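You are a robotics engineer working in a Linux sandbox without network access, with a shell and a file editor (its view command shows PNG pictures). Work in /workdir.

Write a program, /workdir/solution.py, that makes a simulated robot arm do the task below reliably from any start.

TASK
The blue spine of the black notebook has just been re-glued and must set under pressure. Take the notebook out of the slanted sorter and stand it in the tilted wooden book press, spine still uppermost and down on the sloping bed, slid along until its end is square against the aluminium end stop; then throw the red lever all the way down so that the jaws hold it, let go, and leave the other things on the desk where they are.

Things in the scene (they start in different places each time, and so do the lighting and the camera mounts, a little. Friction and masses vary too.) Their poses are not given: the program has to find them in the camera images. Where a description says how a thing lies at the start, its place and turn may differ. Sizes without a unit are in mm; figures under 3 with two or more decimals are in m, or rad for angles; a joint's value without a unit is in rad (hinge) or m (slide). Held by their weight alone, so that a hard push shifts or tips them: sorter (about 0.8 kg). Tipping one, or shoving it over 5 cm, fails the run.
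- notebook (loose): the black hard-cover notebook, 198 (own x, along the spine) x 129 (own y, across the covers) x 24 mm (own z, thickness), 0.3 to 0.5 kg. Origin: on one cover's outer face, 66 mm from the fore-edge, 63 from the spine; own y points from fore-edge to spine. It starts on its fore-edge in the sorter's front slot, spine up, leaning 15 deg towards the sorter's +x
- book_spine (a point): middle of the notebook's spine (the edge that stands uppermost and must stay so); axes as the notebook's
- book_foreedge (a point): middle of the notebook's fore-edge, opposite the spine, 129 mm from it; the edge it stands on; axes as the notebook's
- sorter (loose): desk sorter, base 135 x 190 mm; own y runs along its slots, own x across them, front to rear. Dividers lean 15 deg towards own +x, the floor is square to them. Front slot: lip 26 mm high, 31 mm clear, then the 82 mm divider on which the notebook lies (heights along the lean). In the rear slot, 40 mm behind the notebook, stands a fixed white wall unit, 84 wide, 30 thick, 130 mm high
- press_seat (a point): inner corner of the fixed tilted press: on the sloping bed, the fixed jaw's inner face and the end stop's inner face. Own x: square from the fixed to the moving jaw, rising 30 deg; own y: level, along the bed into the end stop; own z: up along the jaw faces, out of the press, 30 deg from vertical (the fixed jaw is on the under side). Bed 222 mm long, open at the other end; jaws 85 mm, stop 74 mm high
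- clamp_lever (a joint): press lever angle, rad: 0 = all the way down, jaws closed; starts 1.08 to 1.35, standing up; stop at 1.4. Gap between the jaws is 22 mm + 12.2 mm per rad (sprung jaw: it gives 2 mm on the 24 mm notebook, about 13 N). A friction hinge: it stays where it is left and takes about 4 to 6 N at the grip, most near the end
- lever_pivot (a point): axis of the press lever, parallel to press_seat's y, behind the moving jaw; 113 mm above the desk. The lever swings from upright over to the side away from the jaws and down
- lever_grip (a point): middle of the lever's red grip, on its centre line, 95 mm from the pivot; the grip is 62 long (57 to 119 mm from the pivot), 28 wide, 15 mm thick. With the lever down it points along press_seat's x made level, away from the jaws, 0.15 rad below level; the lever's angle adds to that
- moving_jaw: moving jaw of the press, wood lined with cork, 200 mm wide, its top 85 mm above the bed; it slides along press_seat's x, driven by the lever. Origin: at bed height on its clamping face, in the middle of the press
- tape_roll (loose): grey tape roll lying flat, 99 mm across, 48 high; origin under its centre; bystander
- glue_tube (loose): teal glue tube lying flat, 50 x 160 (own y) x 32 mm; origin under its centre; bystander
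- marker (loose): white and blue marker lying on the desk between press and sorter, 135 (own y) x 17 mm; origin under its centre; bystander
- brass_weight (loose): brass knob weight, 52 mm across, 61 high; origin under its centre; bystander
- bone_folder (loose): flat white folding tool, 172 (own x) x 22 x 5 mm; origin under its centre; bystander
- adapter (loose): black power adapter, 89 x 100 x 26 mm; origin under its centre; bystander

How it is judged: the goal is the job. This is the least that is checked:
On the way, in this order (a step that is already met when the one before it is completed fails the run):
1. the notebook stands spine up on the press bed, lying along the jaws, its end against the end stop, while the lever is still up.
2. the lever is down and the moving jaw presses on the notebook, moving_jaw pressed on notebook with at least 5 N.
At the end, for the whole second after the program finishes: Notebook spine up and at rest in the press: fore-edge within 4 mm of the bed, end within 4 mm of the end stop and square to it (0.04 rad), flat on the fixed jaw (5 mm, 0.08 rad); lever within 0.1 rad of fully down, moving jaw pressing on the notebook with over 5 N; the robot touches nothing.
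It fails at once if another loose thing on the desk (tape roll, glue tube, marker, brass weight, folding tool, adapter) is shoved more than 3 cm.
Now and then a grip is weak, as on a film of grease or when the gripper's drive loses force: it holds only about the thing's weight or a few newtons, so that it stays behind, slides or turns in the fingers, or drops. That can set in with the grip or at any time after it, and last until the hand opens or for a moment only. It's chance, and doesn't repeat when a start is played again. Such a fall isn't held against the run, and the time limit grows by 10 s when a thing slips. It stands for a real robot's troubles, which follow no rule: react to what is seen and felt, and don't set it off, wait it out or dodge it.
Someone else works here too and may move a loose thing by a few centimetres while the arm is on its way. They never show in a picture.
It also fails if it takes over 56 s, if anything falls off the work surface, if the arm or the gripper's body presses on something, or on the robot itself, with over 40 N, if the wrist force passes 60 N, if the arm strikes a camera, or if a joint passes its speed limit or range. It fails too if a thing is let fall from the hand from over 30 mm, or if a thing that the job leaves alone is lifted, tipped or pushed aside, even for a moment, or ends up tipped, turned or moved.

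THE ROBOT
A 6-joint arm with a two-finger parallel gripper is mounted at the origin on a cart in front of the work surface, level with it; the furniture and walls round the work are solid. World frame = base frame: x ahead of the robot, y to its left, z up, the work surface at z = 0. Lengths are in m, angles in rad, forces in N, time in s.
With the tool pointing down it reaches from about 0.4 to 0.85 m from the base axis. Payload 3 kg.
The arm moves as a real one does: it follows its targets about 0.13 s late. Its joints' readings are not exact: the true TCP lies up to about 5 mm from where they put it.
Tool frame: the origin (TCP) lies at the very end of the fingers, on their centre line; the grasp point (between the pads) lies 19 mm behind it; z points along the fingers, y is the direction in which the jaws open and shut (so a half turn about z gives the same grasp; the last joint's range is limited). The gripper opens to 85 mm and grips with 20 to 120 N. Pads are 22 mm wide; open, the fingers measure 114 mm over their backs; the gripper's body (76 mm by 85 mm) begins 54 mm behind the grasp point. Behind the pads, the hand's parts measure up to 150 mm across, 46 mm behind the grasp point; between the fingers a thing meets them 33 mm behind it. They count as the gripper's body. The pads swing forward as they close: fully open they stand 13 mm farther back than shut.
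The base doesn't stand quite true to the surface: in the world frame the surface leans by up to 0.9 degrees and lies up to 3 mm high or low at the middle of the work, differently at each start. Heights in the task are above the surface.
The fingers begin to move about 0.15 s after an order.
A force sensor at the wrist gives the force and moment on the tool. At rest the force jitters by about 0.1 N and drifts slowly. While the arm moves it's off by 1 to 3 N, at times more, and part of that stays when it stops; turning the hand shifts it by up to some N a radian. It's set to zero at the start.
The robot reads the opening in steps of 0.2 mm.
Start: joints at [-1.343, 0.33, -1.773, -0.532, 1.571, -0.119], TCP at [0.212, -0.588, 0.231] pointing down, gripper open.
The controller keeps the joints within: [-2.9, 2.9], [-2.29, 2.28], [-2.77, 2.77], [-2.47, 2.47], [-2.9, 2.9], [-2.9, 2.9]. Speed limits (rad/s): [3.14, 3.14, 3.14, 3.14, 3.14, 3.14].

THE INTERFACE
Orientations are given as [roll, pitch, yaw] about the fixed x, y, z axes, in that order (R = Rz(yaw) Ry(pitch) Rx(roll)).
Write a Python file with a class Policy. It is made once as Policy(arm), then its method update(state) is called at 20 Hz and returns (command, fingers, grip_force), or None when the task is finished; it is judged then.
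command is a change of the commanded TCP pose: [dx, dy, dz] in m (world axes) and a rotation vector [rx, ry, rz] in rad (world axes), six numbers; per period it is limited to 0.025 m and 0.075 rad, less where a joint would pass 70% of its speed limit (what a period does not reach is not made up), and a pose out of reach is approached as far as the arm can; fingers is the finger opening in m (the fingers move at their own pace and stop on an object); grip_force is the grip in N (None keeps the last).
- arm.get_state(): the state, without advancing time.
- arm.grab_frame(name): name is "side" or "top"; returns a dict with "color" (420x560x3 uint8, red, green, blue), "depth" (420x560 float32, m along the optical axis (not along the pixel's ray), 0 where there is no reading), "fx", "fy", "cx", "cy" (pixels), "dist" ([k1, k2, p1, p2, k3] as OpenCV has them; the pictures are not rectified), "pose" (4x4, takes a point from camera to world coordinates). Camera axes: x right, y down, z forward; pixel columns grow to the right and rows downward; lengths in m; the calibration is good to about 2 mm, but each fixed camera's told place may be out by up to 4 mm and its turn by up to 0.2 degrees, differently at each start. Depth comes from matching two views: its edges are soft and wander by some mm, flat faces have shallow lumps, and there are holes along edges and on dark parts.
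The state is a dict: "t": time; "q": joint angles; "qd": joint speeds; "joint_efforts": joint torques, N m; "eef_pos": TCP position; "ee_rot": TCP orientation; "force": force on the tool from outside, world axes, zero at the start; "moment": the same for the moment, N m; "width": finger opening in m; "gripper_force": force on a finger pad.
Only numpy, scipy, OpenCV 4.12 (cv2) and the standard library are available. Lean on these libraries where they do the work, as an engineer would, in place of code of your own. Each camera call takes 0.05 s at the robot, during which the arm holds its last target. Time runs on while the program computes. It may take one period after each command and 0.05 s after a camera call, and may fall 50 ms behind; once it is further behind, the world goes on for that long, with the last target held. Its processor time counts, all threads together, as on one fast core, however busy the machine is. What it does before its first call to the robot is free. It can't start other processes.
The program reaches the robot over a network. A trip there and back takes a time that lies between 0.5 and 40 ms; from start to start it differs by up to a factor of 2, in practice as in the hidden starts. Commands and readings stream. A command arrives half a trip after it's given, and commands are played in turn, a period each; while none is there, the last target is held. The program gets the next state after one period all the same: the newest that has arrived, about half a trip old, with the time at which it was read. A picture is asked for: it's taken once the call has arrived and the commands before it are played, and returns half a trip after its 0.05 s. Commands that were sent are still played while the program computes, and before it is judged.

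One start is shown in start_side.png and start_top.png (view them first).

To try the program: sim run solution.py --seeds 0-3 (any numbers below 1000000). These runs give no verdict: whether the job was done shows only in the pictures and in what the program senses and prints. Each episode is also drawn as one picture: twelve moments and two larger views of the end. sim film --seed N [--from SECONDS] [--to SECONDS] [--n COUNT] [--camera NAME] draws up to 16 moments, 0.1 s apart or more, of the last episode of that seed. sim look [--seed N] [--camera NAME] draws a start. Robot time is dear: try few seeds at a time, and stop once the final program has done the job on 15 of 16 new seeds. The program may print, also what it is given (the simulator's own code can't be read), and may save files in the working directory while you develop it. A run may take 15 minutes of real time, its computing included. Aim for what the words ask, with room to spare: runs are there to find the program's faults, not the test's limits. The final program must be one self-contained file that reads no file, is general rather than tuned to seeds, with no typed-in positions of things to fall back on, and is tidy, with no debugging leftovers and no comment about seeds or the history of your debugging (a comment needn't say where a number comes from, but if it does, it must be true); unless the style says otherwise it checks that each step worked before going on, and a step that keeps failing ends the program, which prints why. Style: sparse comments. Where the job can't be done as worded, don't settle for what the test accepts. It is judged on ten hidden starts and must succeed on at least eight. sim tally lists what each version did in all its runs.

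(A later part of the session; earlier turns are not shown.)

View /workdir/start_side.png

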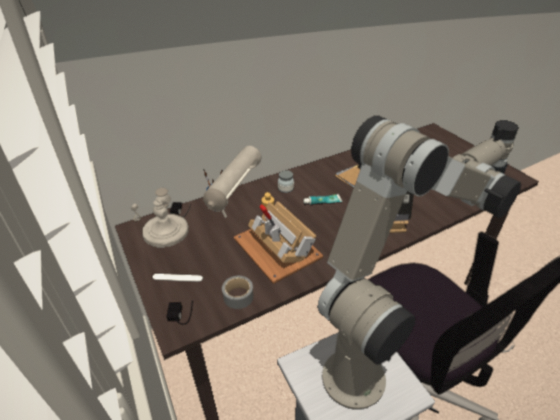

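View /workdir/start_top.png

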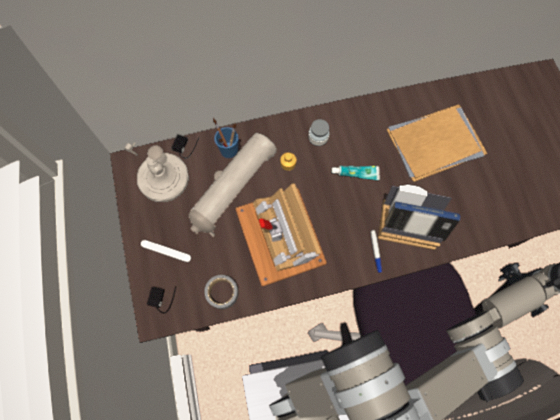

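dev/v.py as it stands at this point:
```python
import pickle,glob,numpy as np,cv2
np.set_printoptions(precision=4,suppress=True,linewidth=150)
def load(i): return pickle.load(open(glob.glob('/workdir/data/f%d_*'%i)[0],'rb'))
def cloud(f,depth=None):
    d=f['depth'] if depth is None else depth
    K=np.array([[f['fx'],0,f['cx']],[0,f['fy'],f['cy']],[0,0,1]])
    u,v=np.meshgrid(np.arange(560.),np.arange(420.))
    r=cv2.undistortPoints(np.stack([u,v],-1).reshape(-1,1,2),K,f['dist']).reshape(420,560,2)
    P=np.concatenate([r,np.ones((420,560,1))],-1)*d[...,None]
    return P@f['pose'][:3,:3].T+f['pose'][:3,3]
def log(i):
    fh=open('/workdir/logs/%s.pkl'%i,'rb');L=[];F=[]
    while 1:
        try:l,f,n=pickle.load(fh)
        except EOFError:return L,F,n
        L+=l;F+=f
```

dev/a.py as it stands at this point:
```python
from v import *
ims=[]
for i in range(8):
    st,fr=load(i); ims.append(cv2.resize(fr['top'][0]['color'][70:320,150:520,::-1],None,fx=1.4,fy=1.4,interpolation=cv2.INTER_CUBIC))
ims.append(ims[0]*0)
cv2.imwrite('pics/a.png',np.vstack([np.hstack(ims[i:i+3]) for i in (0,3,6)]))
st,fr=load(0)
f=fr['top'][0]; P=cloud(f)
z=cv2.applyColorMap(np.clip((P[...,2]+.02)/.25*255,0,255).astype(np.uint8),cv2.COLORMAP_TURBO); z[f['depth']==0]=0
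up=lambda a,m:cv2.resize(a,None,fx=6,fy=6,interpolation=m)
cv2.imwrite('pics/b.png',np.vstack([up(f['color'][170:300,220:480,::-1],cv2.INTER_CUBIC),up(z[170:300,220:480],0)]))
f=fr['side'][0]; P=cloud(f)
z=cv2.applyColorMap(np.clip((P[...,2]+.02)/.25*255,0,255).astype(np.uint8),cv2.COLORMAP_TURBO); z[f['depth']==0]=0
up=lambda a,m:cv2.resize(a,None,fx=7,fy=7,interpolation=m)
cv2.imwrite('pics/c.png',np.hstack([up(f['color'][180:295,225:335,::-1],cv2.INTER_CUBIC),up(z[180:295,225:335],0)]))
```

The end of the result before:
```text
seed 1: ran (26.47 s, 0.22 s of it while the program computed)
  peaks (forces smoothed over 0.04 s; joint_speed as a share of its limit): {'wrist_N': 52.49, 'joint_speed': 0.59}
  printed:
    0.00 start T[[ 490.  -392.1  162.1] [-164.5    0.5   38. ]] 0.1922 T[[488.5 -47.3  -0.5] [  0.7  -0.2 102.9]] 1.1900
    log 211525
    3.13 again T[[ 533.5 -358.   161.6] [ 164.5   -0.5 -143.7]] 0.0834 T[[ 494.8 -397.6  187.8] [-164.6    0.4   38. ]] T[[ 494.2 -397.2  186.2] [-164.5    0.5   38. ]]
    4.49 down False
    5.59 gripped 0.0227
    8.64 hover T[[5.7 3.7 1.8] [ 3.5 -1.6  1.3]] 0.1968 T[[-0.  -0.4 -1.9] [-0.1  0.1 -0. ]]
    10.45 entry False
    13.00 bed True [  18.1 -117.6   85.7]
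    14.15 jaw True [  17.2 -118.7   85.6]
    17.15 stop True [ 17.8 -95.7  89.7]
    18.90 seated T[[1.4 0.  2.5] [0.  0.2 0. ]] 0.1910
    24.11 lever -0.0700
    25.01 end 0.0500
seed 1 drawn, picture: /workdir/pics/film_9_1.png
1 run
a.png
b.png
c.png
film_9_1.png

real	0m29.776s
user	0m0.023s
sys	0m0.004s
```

View /workdir/pics/film_9_1.png

```bash
cd /workdir; cat > dev/show.py <<'E'
from v import *
import sys
L,F,N=log(sys.argv[1]);t0,t1=map(float,sys.argv[2:4]);k=int(sys.argv[4]) if len(sys.argv)>4 else 1
from scipy.spatial.transform import Rotation as R
np.set_printoptions(precision=2)
for st,T,fi,g in L[::k]:
    if t0<=st['t']<=t1:
        r=T[:3,:3];print('%.2f'%st['t'],(st['eef_pos']*1000).round(1),'lag',((T[:3,3]-st['eef_pos'])@r*1000).round(1),'F',(st['force']@r).round(1),'M',st['moment']@r,'w %.1f gf %.1f'%(st['width']*1000,st['gripper_force']))
E
cat > dev/frames.py <<'E'
from v import *
import sys
L,F,N=log(sys.argv[1]);ims=[]
sel=[int(a) for a in sys.argv[2:]] or range(len(F))
print([(i,round(t,1),n) for i,(t,n,f) in enumerate(F)])
for i in sel:
    t,n,f=F[i];im=f['color'][70:350,170:520,::-1] if n=='top' else f['color'][40:320,170:520,::-1]
    im=cv2.resize(im,None,fx=1.6,fy=1.6,interpolation=cv2.INTER_CUBIC);cv2.putText(im,'%.1f %s'%(t,n),(5,20),0,.6,(0,255,0),2);ims.append(im)
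while len(ims)%3:ims.append(ims[0]*0)
cv2.imwrite('pics/a.png',np.vstack([np.hstack(ims[i:i+3]) for i in range(0,len(ims),3)]))
E
python3 dev/frames.py 211525; python3 dev/show.py 211525 4.3 6.8 2;python3 dev/show.py 211525 12.4 18;python3 dev/show.py 211525 20.5 25 2
```

View /workdir/pics/a.png

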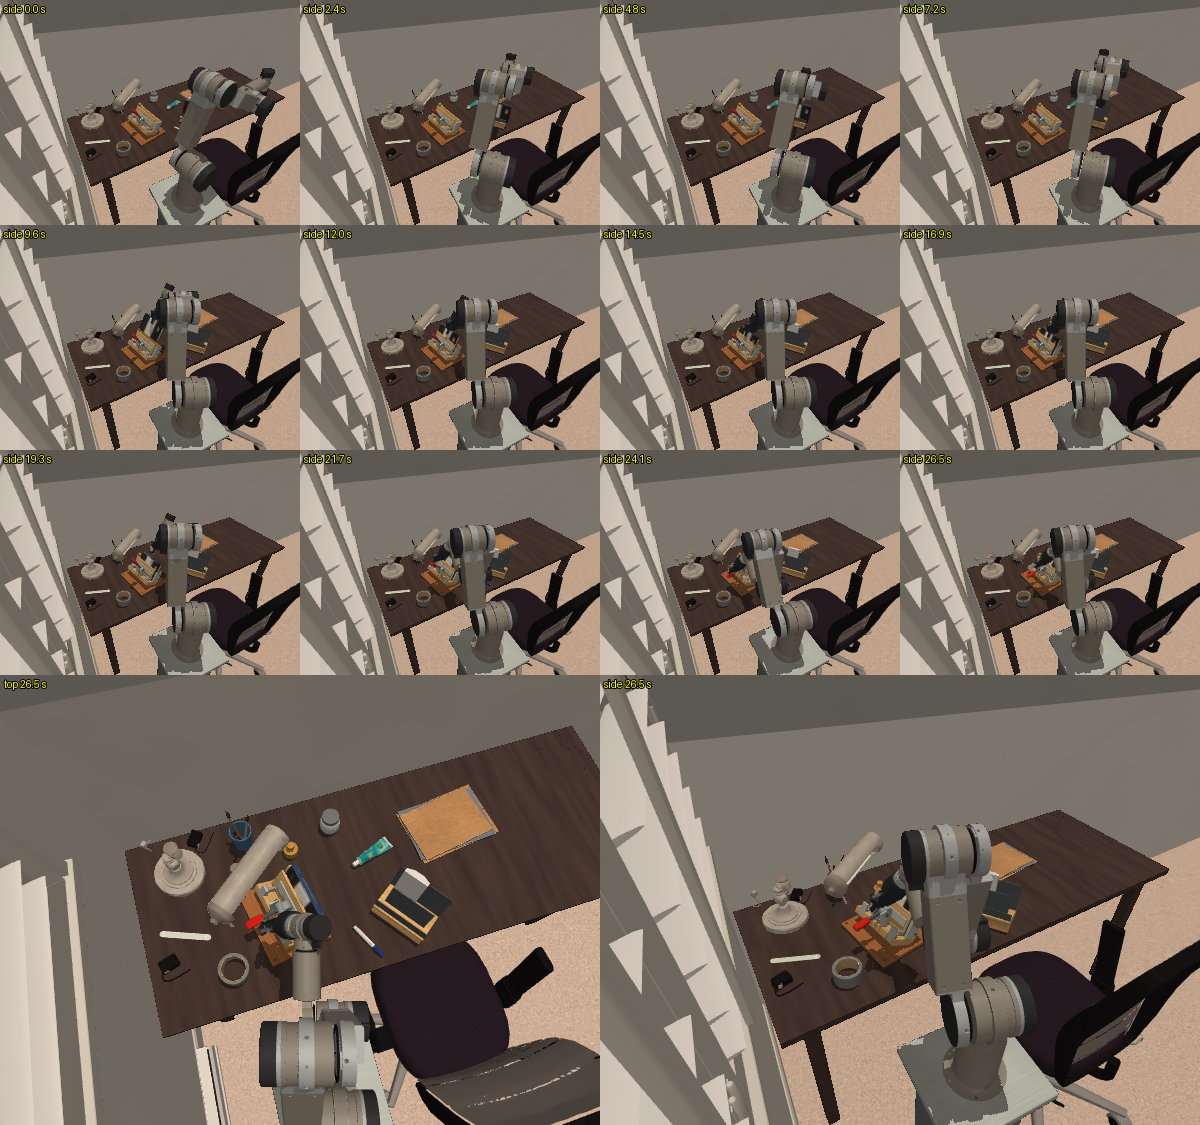

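```text
[(0, 0.0, 'top'), (1, 3.1, 'top'), (2, 3.1, 'side'), (3, 8.6, 'top'), (4, 8.6, 'side'), (5, 18.9, 'top'), (6, 18.9, 'side'), (7, 25.0, 'top'), (8, 25.0, 'side')]
4.34 [ 485.5 -387.   137.2] lag [ 0.1 -0.1  9.2] F [ 2.6 -2.7  0.4] M [-0.16  0.   -0.06] w 55.0 gf 0.0
4.44 [ 484.6 -385.8  131.9] lag [ 0.1 -0.1  3.6] F [ 2.4 -2.7  0.8] M [-0.17  0.01 -0.06] w 55.0 gf 0.0
4.54 [ 484.1 -385.3  129.5] lag [ 0.2 -0.1  1.1] F [ 2.6 -2.8  0.8] M [-0.16  0.   -0.06] w 55.0 gf 0.0
4.64 [ 484.1 -385.3  129.1] lag [ 0.2 -0.1  0.8] F [ 2.6 -2.8  0.5] M [-0.17  0.01 -0.06] w 55.0 gf 0.0
4.74 [ 484.1 -385.2  129. ] lag [ 0.1 -0.1  0.7] F [ 2.7 -2.5  0.7] M [-0.17  0.   -0.06] w 45.5 gf 0.0
4.84 [ 484.1 -385.2  129. ] lag [ 0.1 -0.1  0.7] F [ 2.6 -2.6  0.8] M [-0.17  0.01 -0.06] w 30.6 gf 0.0
4.94 [ 484.1 -385.3  129.1] lag [ 0.1 -0.2  0.7] F [ 3.3 -4.2 -7.8] M [ 0.33 -0.   -0.02] w 23.5 gf 20.7
5.04 [ 484.1 -385.3  129.1] lag [ 0.1 -0.2  0.8] F [ 3.  -4.4 -7.8] M [ 0.32  0.04 -0.01] w 23.5 gf 20.7
5.14 [ 484.1 -385.3  129.1] lag [ 0.2 -0.2  0.7] F [ 3.  -4.1 -7.8] M [ 0.32  0.04 -0.02] w 23.5 gf 20.7
5.24 [ 484.1 -385.3  129.1] lag [ 0.2 -0.2  0.8] F [ 2.8 -4.4 -7.6] M [ 0.32  0.05 -0.02] w 23.5 gf 20.7
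5.34 [ 484.2 -385.4  129.2] lag [ 0.1 -0.3  0.9] F [  1.  -13.7 -14.6] M [ 2.29 -0.33 -0.02] w 22.7 gf 77.7
5.44 [ 484.2 -385.4  129.2] lag [ 0.1 -0.3  0.9] F [  1.6 -12.5 -11.6] M [ 1.97 -0.24 -0.04] w 22.7 gf 77.6
5.54 [ 484.2 -385.4  129.2] lag [ 0.1 -0.3  0.9] F [  1.6 -12.6 -11.6] M [ 1.97 -0.25 -0.04] w 22.7 gf 77.7
5.64 [ 484.2 -385.4  129.2] lag [ 0.1 -0.3 -2.1] F [  1.5 -12.5 -11.3] M [ 1.98 -0.25 -0.03] w 22.7 gf 77.7
5.74 [ 484.2 -385.4  129.2] lag [  0.1  -0.3 -11. ] F [  1.4 -12.6 -11.3] M [ 1.97 -0.26 -0.05] w 22.7 gf 77.7
5.84 [ 484.  -385.3  129.3] lag [  0.2  -0.1 -24.8] F [3.  0.  2.9] M [-0.71  0.01 -0.06] w 22.7 gf 78.3
5.94 [ 484.1 -385.2  133.5] lag [  0.2   1.1 -38.2] F [ 2.4 -2.2  6.5] M [-0.36 -0.01 -0.06] w 22.7 gf 78.4
6.04 [ 487.1 -388.4  146.6] lag [ -0.2   0.4 -43.8] F [ 2.4 -1.3  4.5] M [-0.43 -0.   -0.06] w 22.7 gf 78.4
6.14 [ 490.4 -391.8  162.7] lag [ -0.5   0.1 -46.2] F [ 3.1 -2.1  4.8] M [-0.41 -0.01 -0.05] w 22.7 gf 78.4
6.24 [ 494.2 -395.7  180.8] lag [ -1.   -0.3 -44.7] F [ 2.9 -2.5  4.3] M [-0.42 -0.   -0.06] w 22.7 gf 78.4
6.34 [ 497.9 -399.5  199. ] lag [ -1.4  -0.5 -39.7] F [ 2.1 -2.1  5.1] M [-0.41 -0.   -0.06] w 22.7 gf 78.4
6.44 [ 501.2 -402.9  215.3] lag [ -1.7  -0.7 -31.5] F [ 3.2 -1.6  4.3] M [-0.41  0.01 -0.06] w 22.7 gf 78.4
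6.54 [ 503.8 -405.6  228.5] lag [ -2.   -0.8 -20.9] F [ 2.7 -2.1  4.2] M [-0.41 -0.   -0.06] w 22.7 gf 78.4
6.64 [ 505.5 -407.3  237.5] lag [  0.1  -1.9 -11.1] F [ 2.3 -1.7  3.9] M [-0.4   0.   -0.06] w 22.7 gf 78.4
6.74 [ 506.2 -408.   243.1] lag [ 6.7 -5.2 -3.9] F [ 2.4 -1.5  3.7] M [-0.42  0.   -0.05] w 22.7 gf 78.4
12.40 [611.4 -52.8 128.8] lag [-0.1  0.1  4.6] F [1.5 0.3 4. ] M [-0.78 -0.02 -0.03] w 22.7 gf 78.5
12.45 [611.3 -52.3 128. ] lag [-0.1  0.1  4.6] F [1.6 0.1 4.1] M [-0.79 -0.01 -0.04] w 22.7 gf 78.5
12.50 [611.2 -51.8 127.1] lag [-0.1  0.1  4.6] F [ 1.4 -0.2  4.3] M [-0.79 -0.02 -0.03] w 22.7 gf 78.5
12.55 [611.1 -51.3 126.3] lag [-0.1  0.1  4.6] F [ 1.7 -0.1  4.1] M [-0.79 -0.02 -0.03] w 22.7 gf 78.5
12.60 [611.  -50.9 125.4] lag [-0.1  0.1  4.6] F [ 1.5 -0.1  4.2] M [-0.79 -0.02 -0.04] w 22.7 gf 78.5
12.65 [610.8 -50.4 124.5] lag [-0.1  0.1  4.6] F [ 1.6 -0.2  4.1] M [-0.79 -0.01 -0.04] w 22.7 gf 78.5
12.70 [610.7 -49.9 123.7] lag [-0.1  0.1  4.6] F [ 1.4 -0.2  3.9] M [-0.78 -0.02 -0.04] w 22.7 gf 78.5
12.75 [610.6 -49.4 122.8] lag [-0.1  0.1  4.6] F [1.1 0.2 4.1] M [-0.78 -0.02 -0.03] w 22.7 gf 78.5
12.80 [610.4 -48.9 121.9] lag [-0.1  0.1  4.6] F [1.6 0.1 4.3] M [-0.79 -0.02 -0.04] w 22.7 gf 78.5
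12.85 [610.3 -48.4 121.1] lag [-0.1  0.1  4.6] F [ 1.7 -0.1  4.4] M [-0.79 -0.02 -0.03] w 22.7 gf 78.5
12.90 [610.2 -47.9 120.2] lag [-0.1  0.1  4.6] F [ 2.1 -0.   4.4] M [-0.79 -0.02 -0.03] w 22.7 gf 78.5
12.95 [610.2 -47.5 119.5] lag [-0.2  0.1  0. ] F [ 3.3 -0.8 -2.3] M [-0.71  0.04 -0.02] w 22.7 gf 79.3
13.00 [610.6 -47.6 119.3] lag [-0.6 -0.2 -0.5] F [ -3.   -3.3 -10.7] M [ 0.05 -1.23 -0.01] w 22.7 gf 80.3
13.05 [610.8 -47.7 119.2] lag [-0.8 -0.3 -1.5] F [-2.  -2.8 -7.7] M [-0.09 -1.11 -0.01] w 22.7 gf 80.1
13.10 [610.8 -47.7 119.2] lag [-0.8 -0.3 -2. ] F [-1.6 -2.6 -7.7] M [-0.08 -1.08 -0.01] w 22.7 gf 80.1
13.15 [610.8 -47.7 119.2] lag [-0.8 -0.3 -2. ] F [-1.8 -2.7 -7.6] M [-0.08 -1.07 -0.01] w 22.7 gf 80.1
13.20 [610.8 -47.7 119.2] lag [-0.8 -0.4 -2. ] F [-1.8 -2.6 -7.8] M [-0.09 -1.07 -0.01] w 22.7 gf 80.1
13.25 [610.7 -47.6 119.2] lag [-0.7 -0.3 -2.1] F [  6.3  -1.5 -14.3] M [-0.46  0.35 -0.01] w 22.7 gf 80.8
13.30 [610.8 -47.6 119.2] lag [-0.7 -0.2 -2.1] F [  6.8  -0.5 -17.4] M [-0.82  0.44 -0.02] w 22.7 gf 81.1
13.35 [610.7 -47.6 119.2] lag [-0.7 -0.2 -2.1] F [  8.7  -0.  -18.7] M [-0.89  0.75 -0.02] w 22.7 gf 81.3
13.40 [610.7 -47.6 119.2] lag [-0.7 -0.2 -2.1] F [  8.5   0.9 -14.9] M [-1.06  0.76 -0.03] w 22.7 gf 80.8
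13.45 [610.7 -47.6 119.2] lag [-0.7  0.3 -2.1] F [  8.4   1.3 -14.3] M [-1.12  0.75 -0.04] w 22.7 gf 80.8
13.50 [610.7 -47.6 119.2] lag [-0.7  0.8 -2.1] F [  8.3   1.2 -14. ] M [-1.15  0.76 -0.04] w 22.7 gf 80.7
13.55 [610.7 -47.6 119.3] lag [-0.7  1.3 -2. ] F [  7.8   1.1 -13.6] M [-1.11  0.65 -0.06] w 22.7 gf 80.7
13.60 [610.7 -47.6 119.3] lag [-0.7  1.8 -2.1] F [  7.6   1.2 -12.4] M [-1.17  0.62 -0.06] w 22.7 gf 80.5
13.65 [610.7 -47.6 119.3] lag [-0.6  2.3 -2.1] F [  7.    1.3 -10.8] M [-1.2   0.51 -0.07] w 22.7 gf 80.4
13.70 [610.7 -47.6 119.3] lag [-0.6  2.8 -2. ] F [ 6.1  1.6 -8.8] M [-1.25  0.39 -0.08] w 22.7 gf 80.1
13.75 [610.6 -47.6 119.3] lag [-0.6  3.4 -2.1] F [ 5.1  1.6 -7.3] M [-1.27  0.24 -0.1 ] w 22.7 gf 79.9
13.80 [610.7 -47.6 119.3] lag [-0.6  3.9 -2. ] F [ 4.4  1.6 -5.5] M [-1.29  0.11 -0.11] w 22.7 gf 79.7
13.85 [610.6 -47.5 119.3] lag [-0.6  4.4 -2. ] F [ 3.4  1.8 -3.5] M [-1.31 -0.03 -0.13] w 22.7 gf 79.5
13.90 [610.7 -47.6 119.2] lag [-0.7  4.7 -2.1] F [ -3.8  -1.1 -10.4] M [-0.55 -1.33 -0.14] w 22.7 gf 80.3
13.95 [610.9 -47.7 119.2] lag [-0.8  5.1 -2.1] F [ -4.4  -2.1 -12.1] M [-0.3  -1.41 -0.08] w 22.7 gf 80.5
14.00 [611.1 -47.8 119.1] lag [-1.1  5.5 -2.1] F [ -4.5  -2.8 -13.3] M [-0.12 -1.46 -0.02] w 22.7 gf 80.6
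14.05 [611.4 -47.9 119. ] lag [-1.3  5.8 -2.1] F [ -4.5  -3.2 -14.4] M [-0.02 -1.47  0.04] w 22.7 gf 80.8
14.10 [611.6 -48.  118.9] lag [-1.5  0.  -2.1] F [ -5.3  -3.8 -15.6] M [ 0.07 -1.55  0.03] w 22.7 gf 80.9
14.15 [611.9 -48.  118.8] lag [-1.7 -0.2 -2.1] F [ -5.3  -3.8 -17. ] M [ 0.13 -1.63  0.04] w 22.7 gf 81.1
14.20 [611.9 -48.1 118.8] lag [-1.8 -0.2 -2.1] F [ -5.1  -3.6 -16.3] M [ 0.05 -1.59  0.05] w 22.7 gf 81.1
14.25 [612.  -48.1 118.8] lag [-1.8 -0.2 -2. ] F [ -5.   -3.7 -16.2] M [ 0.06 -1.53  0.04] w 22.7 gf 81.1
14.30 [611.9 -48.1 118.8] lag [-1.8 -0.2 -2.1] F [ -4.9  -3.5 -16.2] M [ 0.06 -1.55  0.04] w 22.7 gf 81.1
14.35 [611.8 -47.8 118.6] lag [-1.7 -0.1 -2.4] F [ 0.7 -1.7  2.9] M [-0.36 -0.07 -0.04] w 25.2 gf 0.0
14.40 [611.8 -47.8 118.6] lag [-1.7 -0.1 -2.4] F [ 2.1 -1.5  1.6] M [-0.45  0.05 -0.04] w 32.3 gf 0.5
14.45 [611.1 -47.6 118.2] lag [-1.1  0.  -2.9] F [ 1.8 -0.9  1. ] M [-0.74  0.11 -0.02] w 39.2 gf 1.4
14.50 [610.8 -47.6 118.1] lag [-0.8  0.  -3.1] F [ 2.1 -1.3  0.6] M [-0.56  0.1  -0.04] w 39.9 gf 0.6
14.55 [610.5 -47.5 117.8] lag [-0.5  0.1 -3.4] F [ 2.6 -0.4 -0.1] M [-0.68  0.18 -0.04] w 39.9 gf 0.9
14.60 [610.3 -47.4 118.1] lag [-0.3  0.3 -3.2] F [ 1.9 -0.4  2.6] M [-0.59  0.05 -0.04] w 39.9 gf 0.8
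14.65 [610.2 -47.3 118.5] lag [-0.2  0.6 -2.9] F [ 1.6 -0.1  2.2] M [-0.61  0.02 -0.04] w 39.9 gf 0.8
14.70 [610.1 -47.3 119. ] lag [-0.2  0.8 -2.5] F [ 1.9 -0.4  2.4] M [-0.6   0.01 -0.04] w 39.9 gf 0.8
14.75 [610.2 -47.3 119.4] lag [-0.2  1.1 -2.1] F [ 1.7 -0.2  2.4] M [-0.6  -0.   -0.03] w 39.9 gf 0.7
14.80 [610.2 -47.4 119.8] lag [-0.2  1.2 -1.8] F [ 1.6 -0.5  2.6] M [-0.6  -0.   -0.03] w 39.9 gf 0.7
14.85 [610.2 -47.3 120. ] lag [-0.2  1.4 -1.6] F [ 1.5 -0.6  2.3] M [-0.6  -0.   -0.04] w 39.9 gf 0.7
14.90 [610.2 -47.3 120.2] lag [-0.2  1.4 -1.4] F [ 1.6 -0.5  2.6] M [-0.6   0.   -0.03] w 39.9 gf 0.7
14.95 [610.2 -47.4 120.4] lag [-0.3  1.5 -1.2] F [ 0.9  2.  -2.4] M [-0.99 -0.07 -0.03] w 37.6 gf 1.3
15.00 [610.3 -47.4 120.7] lag [-0.3  1.6 -1. ] F [ 1.5  0.7 -1.7] M [-0.83 -0.02 -0.04] w 30.4 gf 1.2
15.05 [610.2 -47.9 120.7] lag [-0.1  1.2 -0.7] F [-1.4  5.   3.3] M [-1.71 -0.36 -0.01] w 23.5 gf 37.8
15.10 [610.  -47.6 120.6] lag [-0.   1.4 -1. ] F [ 1.6 -0.   5.1] M [-0.7  -0.01 -0.03] w 22.7 gf 78.4
15.15 [610.  -47.8 120.6] lag [ 0.1  1.2 -0.9] F [1.2 0.5 4.8] M [-0.8  -0.04 -0.03] w 22.7 gf 78.4
15.20 [610.  -48.1 120.6] lag [ 0.1  1.  -0.7] F [1.5 0.5 4.7] M [-0.79 -0.03 -0.03] w 22.7 gf 78.4
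15.25 [610.  -48.3 120.6] lag [ 0.2  0.9 -0.7] F [1.5 0.2 4.8] M [-0.79 -0.03 -0.03] w 22.7 gf 78.4
15.30 [609.9 -48.4 120.6] lag [ 0.3  0.8 -0.6] F [1.2 0.1 4.8] M [-0.79 -0.02 -0.03] w 22.7 gf 78.4
15.35 [609.9 -48.6 120.6] lag [ 0.3  0.6 -0.5] F [1.6 0.2 4.4] M [-0.8  -0.02 -0.03] w 22.7 gf 78.4
15.40 [609.9 -48.7 120.6] lag [ 0.4  0.5 -0.5] F [1.7 0.2 4.5] M [-0.79 -0.01 -0.03] w 22.7 gf 78.4
15.45 [609.9 -48.8 120.6] lag [-0.4  0.5 -0.4] F [1.5 0.4 4.4] M [-0.79 -0.02 -0.03] w 22.7 gf 78.4
15.50 [609.9 -48.8 120.6] lag [-1.1  0.4 -0.4] F [1.5 0.4 4.6] M [-0.79 -0.02 -0.03] w 22.7 gf 78.4
15.55 [609.9 -48.9 120.6] lag [-1.8  0.4 -0.4] F [1.5 0.2 4.6] M [-0.78 -0.02 -0.03] w 22.7 gf 78.4
15.60 [610.  -49.1 120.8] lag [-2.6  0.3 -0.1] F [1.4 0.5 4.9] M [-0.81 -0.03 -0.03] w 22.7 gf 78.4
15.65 [610.1 -49.4 121.6] lag [-3.4  0.4  0.8] F [1.4 0.2 4.7] M [-0.78 -0.02 -0.03] w 22.7 gf 78.4
15.70 [610.2 -50.1 122.3] lag [-4.   0.2  1.7] F [1.3 0.8 4.7] M [-0.8  -0.04 -0.03] w 22.7 gf 78.4
15.75 [610.3 -50.6 123.2] lag [-4.8  0.1  2.8] F [1.4 0.1 5.1] M [-0.79 -0.02 -0.02] w 22.7 gf 78.4
15.80 [610.  -50.9 123.7] lag [-5.1  0.2  3.3] F [2.  0.2 4.2] M [-0.77  0.02 -0.03] w 22.7 gf 78.4
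15.85 [608.7 -50.9 123.2] lag [-4.6  0.3  2.7] F [ 1.5 -0.   4.3] M [-0.79 -0.02 -0.02] w 22.7 gf 78.4
15.90 [607.3 -50.7 122.6] lag [-4.1  0.3  2. ] F [1.5 0.3 4.8] M [-0.79 -0.03 -0.02] w 22.7 gf 78.4
15.95 [606.  -50.8 122.1] lag [-3.5  0.3  1.4] F [1.5 0.2 4.4] M [-0.78 -0.03 -0.03] w 22.7 gf 78.4
16.00 [604.7 -50.8 121.6] lag [-2.9  0.2  0.8] F [1.4 0.6 4.3] M [-0.8  -0.04 -0.03] w 22.7 gf 78.4
16.05 [603.6 -50.8 121.3] lag [-2.6  0.3  0.4] F [1.4 0.3 4.6] M [-0.79 -0.02 -0.03] w 22.7 gf 78.4
16.10 [602.9 -50.9 121.3] lag [-2.7  0.3  0.4] F [1.4 0.3 4.4] M [-0.79 -0.02 -0.04] w 22.7 gf 78.4
16.15 [602.5 -51.2 121.5] lag [-2.9  0.3  0.6] F [1.8 0.1 4.3] M [-0.8  -0.01 -0.03] w 22.7 gf 78.4
16.20 [601.8 -51.3 121.5] lag [-3.   0.3  0.6] F [1.1 0.  4.6] M [-0.79 -0.02 -0.03] w 22.7 gf 78.4
16.25 [601.1 -51.5 121.5] lag [-3.   0.3  0.6] F [ 1.8 -0.1  4.7] M [-0.73  0.03 -0.03] w 22.7 gf 78.4
16.30 [600.3 -51.9 121.4] lag [-2.9  0.1  0.6] F [1.5 0.  4.7] M [-0.81 -0.03 -0.03] w 22.7 gf 78.4
16.35 [599.6 -52.  121.4] lag [-2.9  0.1  0.6] F [1.3 0.2 4.5] M [-0.79 -0.02 -0.03] w 22.7 gf 78.4
16.40 [598.9 -52.1 121.4] lag [-3.   0.1  0.6] F [1.7 0.3 4.5] M [-0.78 -0.02 -0.04] w 22.7 gf 78.4
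16.45 [598.2 -52.3 121.4] lag [-3.   0.1  0.6] F [1.6 0.2 4.5] M [-0.79 -0.02 -0.03] w 22.7 gf 78.4
16.50 [597.5 -52.4 121.4] lag [-3.   0.2  0.6] F [1.5 0.3 4.5] M [-0.79 -0.02 -0.03] w 22.7 gf 78.4
16.55 [596.9 -52.5 121.5] lag [-3.1  0.2  0.6] F [1.3 0.1 4.8] M [-0.78 -0.02 -0.03] w 22.7 gf 78.4
16.60 [596.2 -52.7 121.5] lag [-3.1  0.2  0.6] F [1.6 0.2 4.7] M [-0.78 -0.01 -0.03] w 22.7 gf 78.4
16.65 [595.3 -53.1 121.4] lag [-3.   0.   0.6] F [1.5 0.2 4.4] M [-0.8  -0.03 -0.03] w 22.7 gf 78.4
16.70 [594.6 -53.2 121.4] lag [-3.   0.   0.6] F [1.4 0.  4.6] M [-0.79 -0.02 -0.03] w 22.7 gf 78.4
16.75 [593.9 -53.3 121.5] lag [-3.   0.1  0.6] F [ 1.3 -0.2  4.3] M [-0.79 -0.02 -0.04] w 22.7 gf 78.4
16.80 [593.3 -53.5 121.5] lag [-3.1  0.1  0.7] F [1.5 0.2 4.6] M [-0.78 -0.02 -0.02] w 22.7 gf 78.4
16.85 [592.6 -53.6 121.5] lag [-3.1  0.2  0.6] F [1.5 0.2 4.6] M [-0.79 -0.02 -0.03] w 22.7 gf 78.4
16.90 [591.8 -53.7 121.5] lag [-3.1  0.2  0.6] F [1.8 0.2 4.5] M [-0.79 -0.02 -0.03] w 22.7 gf 78.4
16.95 [591.1 -53.9 121.5] lag [-3.1  0.1  0.6] F [1.3 0.1 4.1] M [-0.79 -0.03 -0.03] w 22.7 gf 78.4
17.00 [590.3 -54.2 121.5] lag [-3.   0.   0.6] F [4.9 0.8 3.9] M [-0.96  0.68 -0.03] w 22.7 gf 78.4
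17.05 [590.2 -54.4 121.9] lag [-3.5  0.1  1.1] F [10.   0.9  4.6] M [-0.95  1.87 -0.04] w 22.7 gf 78.4
17.10 [590.  -54.5 122.4] lag [0.  0.3 1.5] F [15.7  1.7  5.4] M [-1.15  3.15 -0.11] w 22.7 gf 78.4
17.15 [589.8 -54.7 122.8] lag [0.2 0.4 1.9] F [21.6  2.5  6.1] M [-1.3   4.41 -0.17] w 22.7 gf 78.4
17.20 [589.7 -54.7 123.1] lag [0.3 0.5 2.2] F [20.6  2.6  7.4] M [-1.32  4.38 -0.19] w 22.7 gf 78.5
17.25 [589.7 -54.8 123.1] lag [0.3 0.5 2.2] F [21.3  2.6  7.6] M [-1.32  4.52 -0.18] w 22.7 gf 78.5
17.30 [589.7 -54.8 123. ] lag [0.3 0.4 2.2] F [20.7  2.3  7.7] M [-1.31  4.47 -0.17] w 22.7 gf 78.5
17.35 [589.7 -54.8 123.1] lag [0.3 0.5 2.2] F [21.   2.6  7.7] M [-1.31  4.48 -0.18] w 22.7 gf 78.5
17.40 [589.7 -54.8 123.1] lag [0.3 0.5 2.2] F [20.9  2.5  7.4] M [-1.32  4.48 -0.17] w 22.7 gf 78.5
17.45 [589.7 -54.8 123.1] lag [0.3 0.5 2.2] F [20.9  2.3  7.5] M [-1.31  4.48 -0.18] w 22.7 gf 78.5
17.50 [589.7 -54.8 123.1] lag [0.3 0.4 2.2] F [21.   2.6  7.6] M [-1.31  4.48 -0.18] w 22.7 gf 78.5
17.55 [589.7 -54.8 123.1] lag [0.3 0.5 2.2] F [20.9  2.6  7.5] M [-1.31  4.48 -0.18] w 22.7 gf 78.5
17.60 [589.7 -54.8 123. ] lag [0.3 0.4 2.2] F [21.   2.6  7.4] M [-1.31  4.48 -0.18] w 22.7 gf 78.5
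17.65 [589.5 -54.9 122.9] lag [0.5 0.3 2.1] F [ 1.  -0.7  2. ] M [-0.42 -0.03 -0.04] w 25.2 gf 0.0
17.70 [589.5 -55.  122.9] lag [0.5 0.3 2.1] F [ 2.  -1.2  2.6] M [-0.49 -0.02 -0.02] w 32.3 gf 0.7
17.75 [589.5 -54.9 122.9] lag [0.5 0.3 2.1] F [ 2.  -1.5  1.3] M [-0.41  0.01 -0.02] w 39.7 gf 0.4
17.80 [589.5 -54.9 123. ] lag [0.5 0.3 2.1] F [ 1.4 -2.1  1. ] M [-0.33  0.   -0.04] w 44.7 gf 0.0
17.85 [589.5 -54.9 122.9] lag [0.5 0.3 2.1] F [ 1.7 -2.1  0.8] M [-0.33 -0.   -0.04] w 45.1 gf 0.0
17.90 [589.5 -55.  122.9] lag [0.5 0.3 2.2] F [ 1.6 -1.9  1.2] M [-0.33 -0.01 -0.04] w 45.1 gf 0.0
17.95 [589.5 -54.9 122.9] lag [0.5 0.3 2.1] F [ 1.5 -2.1  1. ] M [-0.33 -0.01 -0.04] w 45.1 gf 0.0
18.00 [589.8 -55.  123.1] lag [0.3 0.3 2.4] F [ 1.3 -2.2  1. ] M [-0.33 -0.02 -0.04] w 45.1 gf 0.0
20.56 [578.7  34.9 207.9] lag [-6.6 -3.   8.6] F [ 0.2 -1.8  0.1] M [-0.28 -0.28 -0.04] w 0.0 gf 0.0
20.66 [577.6  35.4 204.4] lag [-5.3 -6.5  8. ] F [ 0.1 -1.9 -0.2] M [-0.27 -0.29 -0.04] w 0.0 gf 0.0
20.76 [576.5  36.7 202. ] lag [-4.4 -8.8  8. ] F [ 0.2 -1.9 -0.2] M [-0.28 -0.29 -0.04] w 0.0 gf 0.0
20.86 [575.4  41.  200.2] lag [-3.9 -8.1  7.2] F [ 0.2 -1.7 -0.1] M [-0.27 -0.29 -0.03] w 0.0 gf 0.0
20.96 [574.3  45.9 198.7] lag [-3.6 -6.6  6.5] F [ 0.1 -2.1  0.3] M [-0.27 -0.29 -0.04] w 0.0 gf 0.0
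21.06 [573.3  50.5 197.2] lag [-3.4 -5.3  6. ] F [ 0.2 -2.2 -0.2] M [-0.27 -0.29 -0.04] w 0.0 gf 0.0
21.16 [572.5  54.  195.7] lag [-3.4 -4.9  6. ] F [ 1.   1.1 -1. ] M [-0.88 -0.17 -0.05] w -0.0 gf 1.5
21.26 [571.6  57.3 193.9] lag [-3.3 -4.7  5.9] F [ 1.1  1.5 -0.4] M [-1.01 -0.13 -0.06] w -0.0 gf 1.4
21.36 [570.8  60.6 192.1] lag [-3.2 -4.4  5.9] F [ 1.1  1.8 -0.6] M [-1.02 -0.13 -0.06] w -0.0 gf 1.4
21.46 [570.1  63.8 190.3] lag [-3.3 -4.   6. ] F [ 1.   1.2 -1.2] M [-0.99 -0.14 -0.06] w -0.0 gf 1.4
21.56 [569.3  66.8 188.3] lag [-3.3 -3.7  6. ] F [ 1.   1.6 -1.3] M [-0.99 -0.16 -0.06] w -0.0 gf 1.4
21.66 [568.6  69.8 186.2] lag [-3.3 -3.5  6.1] F [ 1.2  1.1 -1.4] M [-0.95 -0.15 -0.06] w -0.0 gf 1.4
21.76 [567.9  72.7 184.1] lag [-3.4 -3.2  6.2] F [ 1.1  1.1 -1.7] M [-0.94 -0.16 -0.06] w -0.0 gf 1.3
21.86 [567.2  75.4 181.8] lag [-3.4 -2.9  6.4] F [ 1.2  0.9 -1.9] M [-0.94 -0.15 -0.06] w -0.0 gf 1.3
21.96 [566.6  78.1 179.5] lag [-3.5 -2.6  6.5] F [ 1.1  1.1 -1.6] M [-0.91 -0.14 -0.05] w -0.0 gf 1.3
22.06 [566.   80.7 177. ] lag [-3.6 -2.4  6.6] F [ 1.2  1.3 -1.6] M [-0.89 -0.14 -0.06] w -0.0 gf 1.3
22.16 [565.4  83.2 174.4] lag [-3.6 -2.1  6.6] F [ 1.4  0.9 -1.6] M [-0.88 -0.13 -0.06] w -0.0 gf 1.3
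22.26 [564.8  85.5 171.7] lag [-3.6 -1.8  6.7] F [ 1.8  0.5 -1.7] M [-0.83 -0.12 -0.06] w -0.0 gf 1.3
22.36 [564.3  87.8 168.9] lag [-3.7 -1.5  6.8] F [ 1.4  0.8 -2.2] M [-0.84 -0.11 -0.05] w -0.0 gf 1.3
22.46 [563.8  89.9 166. ] lag [-3.7 -1.3  6.8] F [ 1.7  0.9 -2.1] M [-0.82 -0.11 -0.05] w -0.0 gf 1.3
22.56 [563.2  91.9 163.1] lag [-3.7 -1.   6.9] F [ 1.9  0.7 -2.3] M [-0.81 -0.09 -0.06] w -0.0 gf 1.3
22.66 [562.8  93.9 160. ] lag [-3.7 -0.7  6.9] F [ 1.7  0.5 -2.7] M [-0.78 -0.09 -0.06] w -0.0 gf 1.3
22.76 [562.3  95.7 156.9] lag [-3.8 -0.4  6.9] F [ 1.7  0.4 -3. ] M [-0.81 -0.08 -0.07] w 0.0 gf 1.4
22.86 [561.9  97.4 153.7] lag [-3.7 -0.1  6.9] F [ 2.1 -0.1 -2.9] M [-0.79 -0.08 -0.07] w 0.0 gf 1.4
22.96 [561.5  98.9 150.5] lag [-3.8  0.2  7. ] F [ 1.9 -0.2 -3.1] M [-0.77 -0.06 -0.06] w 0.0 gf 1.4
23.06 [561.1 100.3 147.1] lag [-3.7  0.4  6.9] F [ 1.6 -0.1 -2.8] M [-0.74 -0.04 -0.07] w 0.0 gf 1.4
23.16 [560.7 101.7 143.7] lag [-3.7  0.8  6.9] F [ 2.6  0.2 -2.7] M [-0.7   0.08 -0.07] w 0.0 gf 1.4
23.26 [560.2 102.9 140.1] lag [-3.4  1.1  6.8] F [ 3.1 -0.5 -2.2] M [-0.62  0.21 -0.07] w 0.0 gf 1.4
23.36 [559.7 104.  136.5] lag [-3.1  1.5  6.7] F [ 3.3 -1.2 -2.5] M [-0.53  0.3  -0.06] w 0.0 gf 1.4
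23.46 [559.  105.  132.7] lag [-2.6  1.8  6.5] F [ 3.6 -1.6 -2. ] M [-0.45  0.36 -0.07] w 0.0 gf 1.4
23.56 [558.3 105.8 128.8] lag [-1.9  2.1  6.3] F [ 3.6 -1.9 -1.9] M [-0.38  0.38 -0.07] w 0.0 gf 1.4
23.66 [557.5 106.5 124.8] lag [-1.2  2.4  6.1] F [ 3.7 -1.6 -2.2] M [-0.34  0.39 -0.07] w 0.0 gf 1.4
23.76 [557.8 106.8 121.4] lag [-1.6  2.6  6.1] F [ 1.3 -2.4 -3.8] M [-0.29 -0.16 -0.04] w -0.0 gf 1.6
23.86 [558.1 107.  118.1] lag [-2.   2.8  6.1] F [-1.3 -2.9 -5.4] M [-0.22 -0.61 -0.04] w -0.0 gf 1.9
23.96 [558.4 107.2 114.8] lag [-2.5  3.1  6.1] F [-1.2 -3.1 -5.3] M [-0.14 -0.66 -0.02] w -0.0 gf 2.1
24.06 [558.7 107.2 111.4] lag [-2.8  3.3  6.1] F [-1.4 -3.4 -5.9] M [-0.1  -0.65 -0.02] w -0.0 gf 2.3
24.16 [559.4 107.1 109.4] lag [-2.7  2.3 -1.1] F [ -6.4 -11.3 -38.1] M [ 1.26 -1.79  0.05] w -0.0 gf 15.3
24.26 [559.7 107.1 108.9] lag [ -2.7   2.  -16.2] F [-10.4 -15.1 -50.8] M [ 1.91 -2.68  0.09] w -0.0 gf 20.2
24.36 [558.6 106.6 111.6] lag [ -2.9   2.9 -33.4] F [ 0.9 -2.2  1. ] M [-0.18 -0.21 -0.04] w -0.0 gf 0.2
24.46 [553.6 100.3 120.8] lag [ -2.    2.  -41.3] F [ 0.8 -2.   0.3] M [-0.27 -0.3  -0.04] w -0.0 gf 0.0
24.56 [547.5  91.9 136.2] lag [ -2.5   1.9 -37.3] F [-0.4 -2.4  0.1] M [-0.26 -0.29 -0.05] w 0.0 gf 0.0
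24.66 [541.2  83.4 151.8] lag [ -2.9   1.9 -23.9] F [-0.  -2.5  0.3] M [-0.25 -0.29 -0.04] w 0.0 gf 0.0
24.76 [536.4  77.2 163.1] lag [ -3.1   1.9 -10.1] F [ 0.8 -2.2  0.4] M [-0.27 -0.29 -0.04] w 0.0 gf 0.0
24.86 [533.9  74.5 168. ] lag [-2.7  2.  -4. ] F [ 0.7 -2.3 -0.5] M [-0.26 -0.29 -0.04] w 0.0 gf 0.0
24.96 [532.2  73.1 169. ] lag [-1.6  1.5 -1.9] F [ 0.7 -2.2  0.2] M [-0.26 -0.29 -0.03] w 0.0 gf 0.0
```

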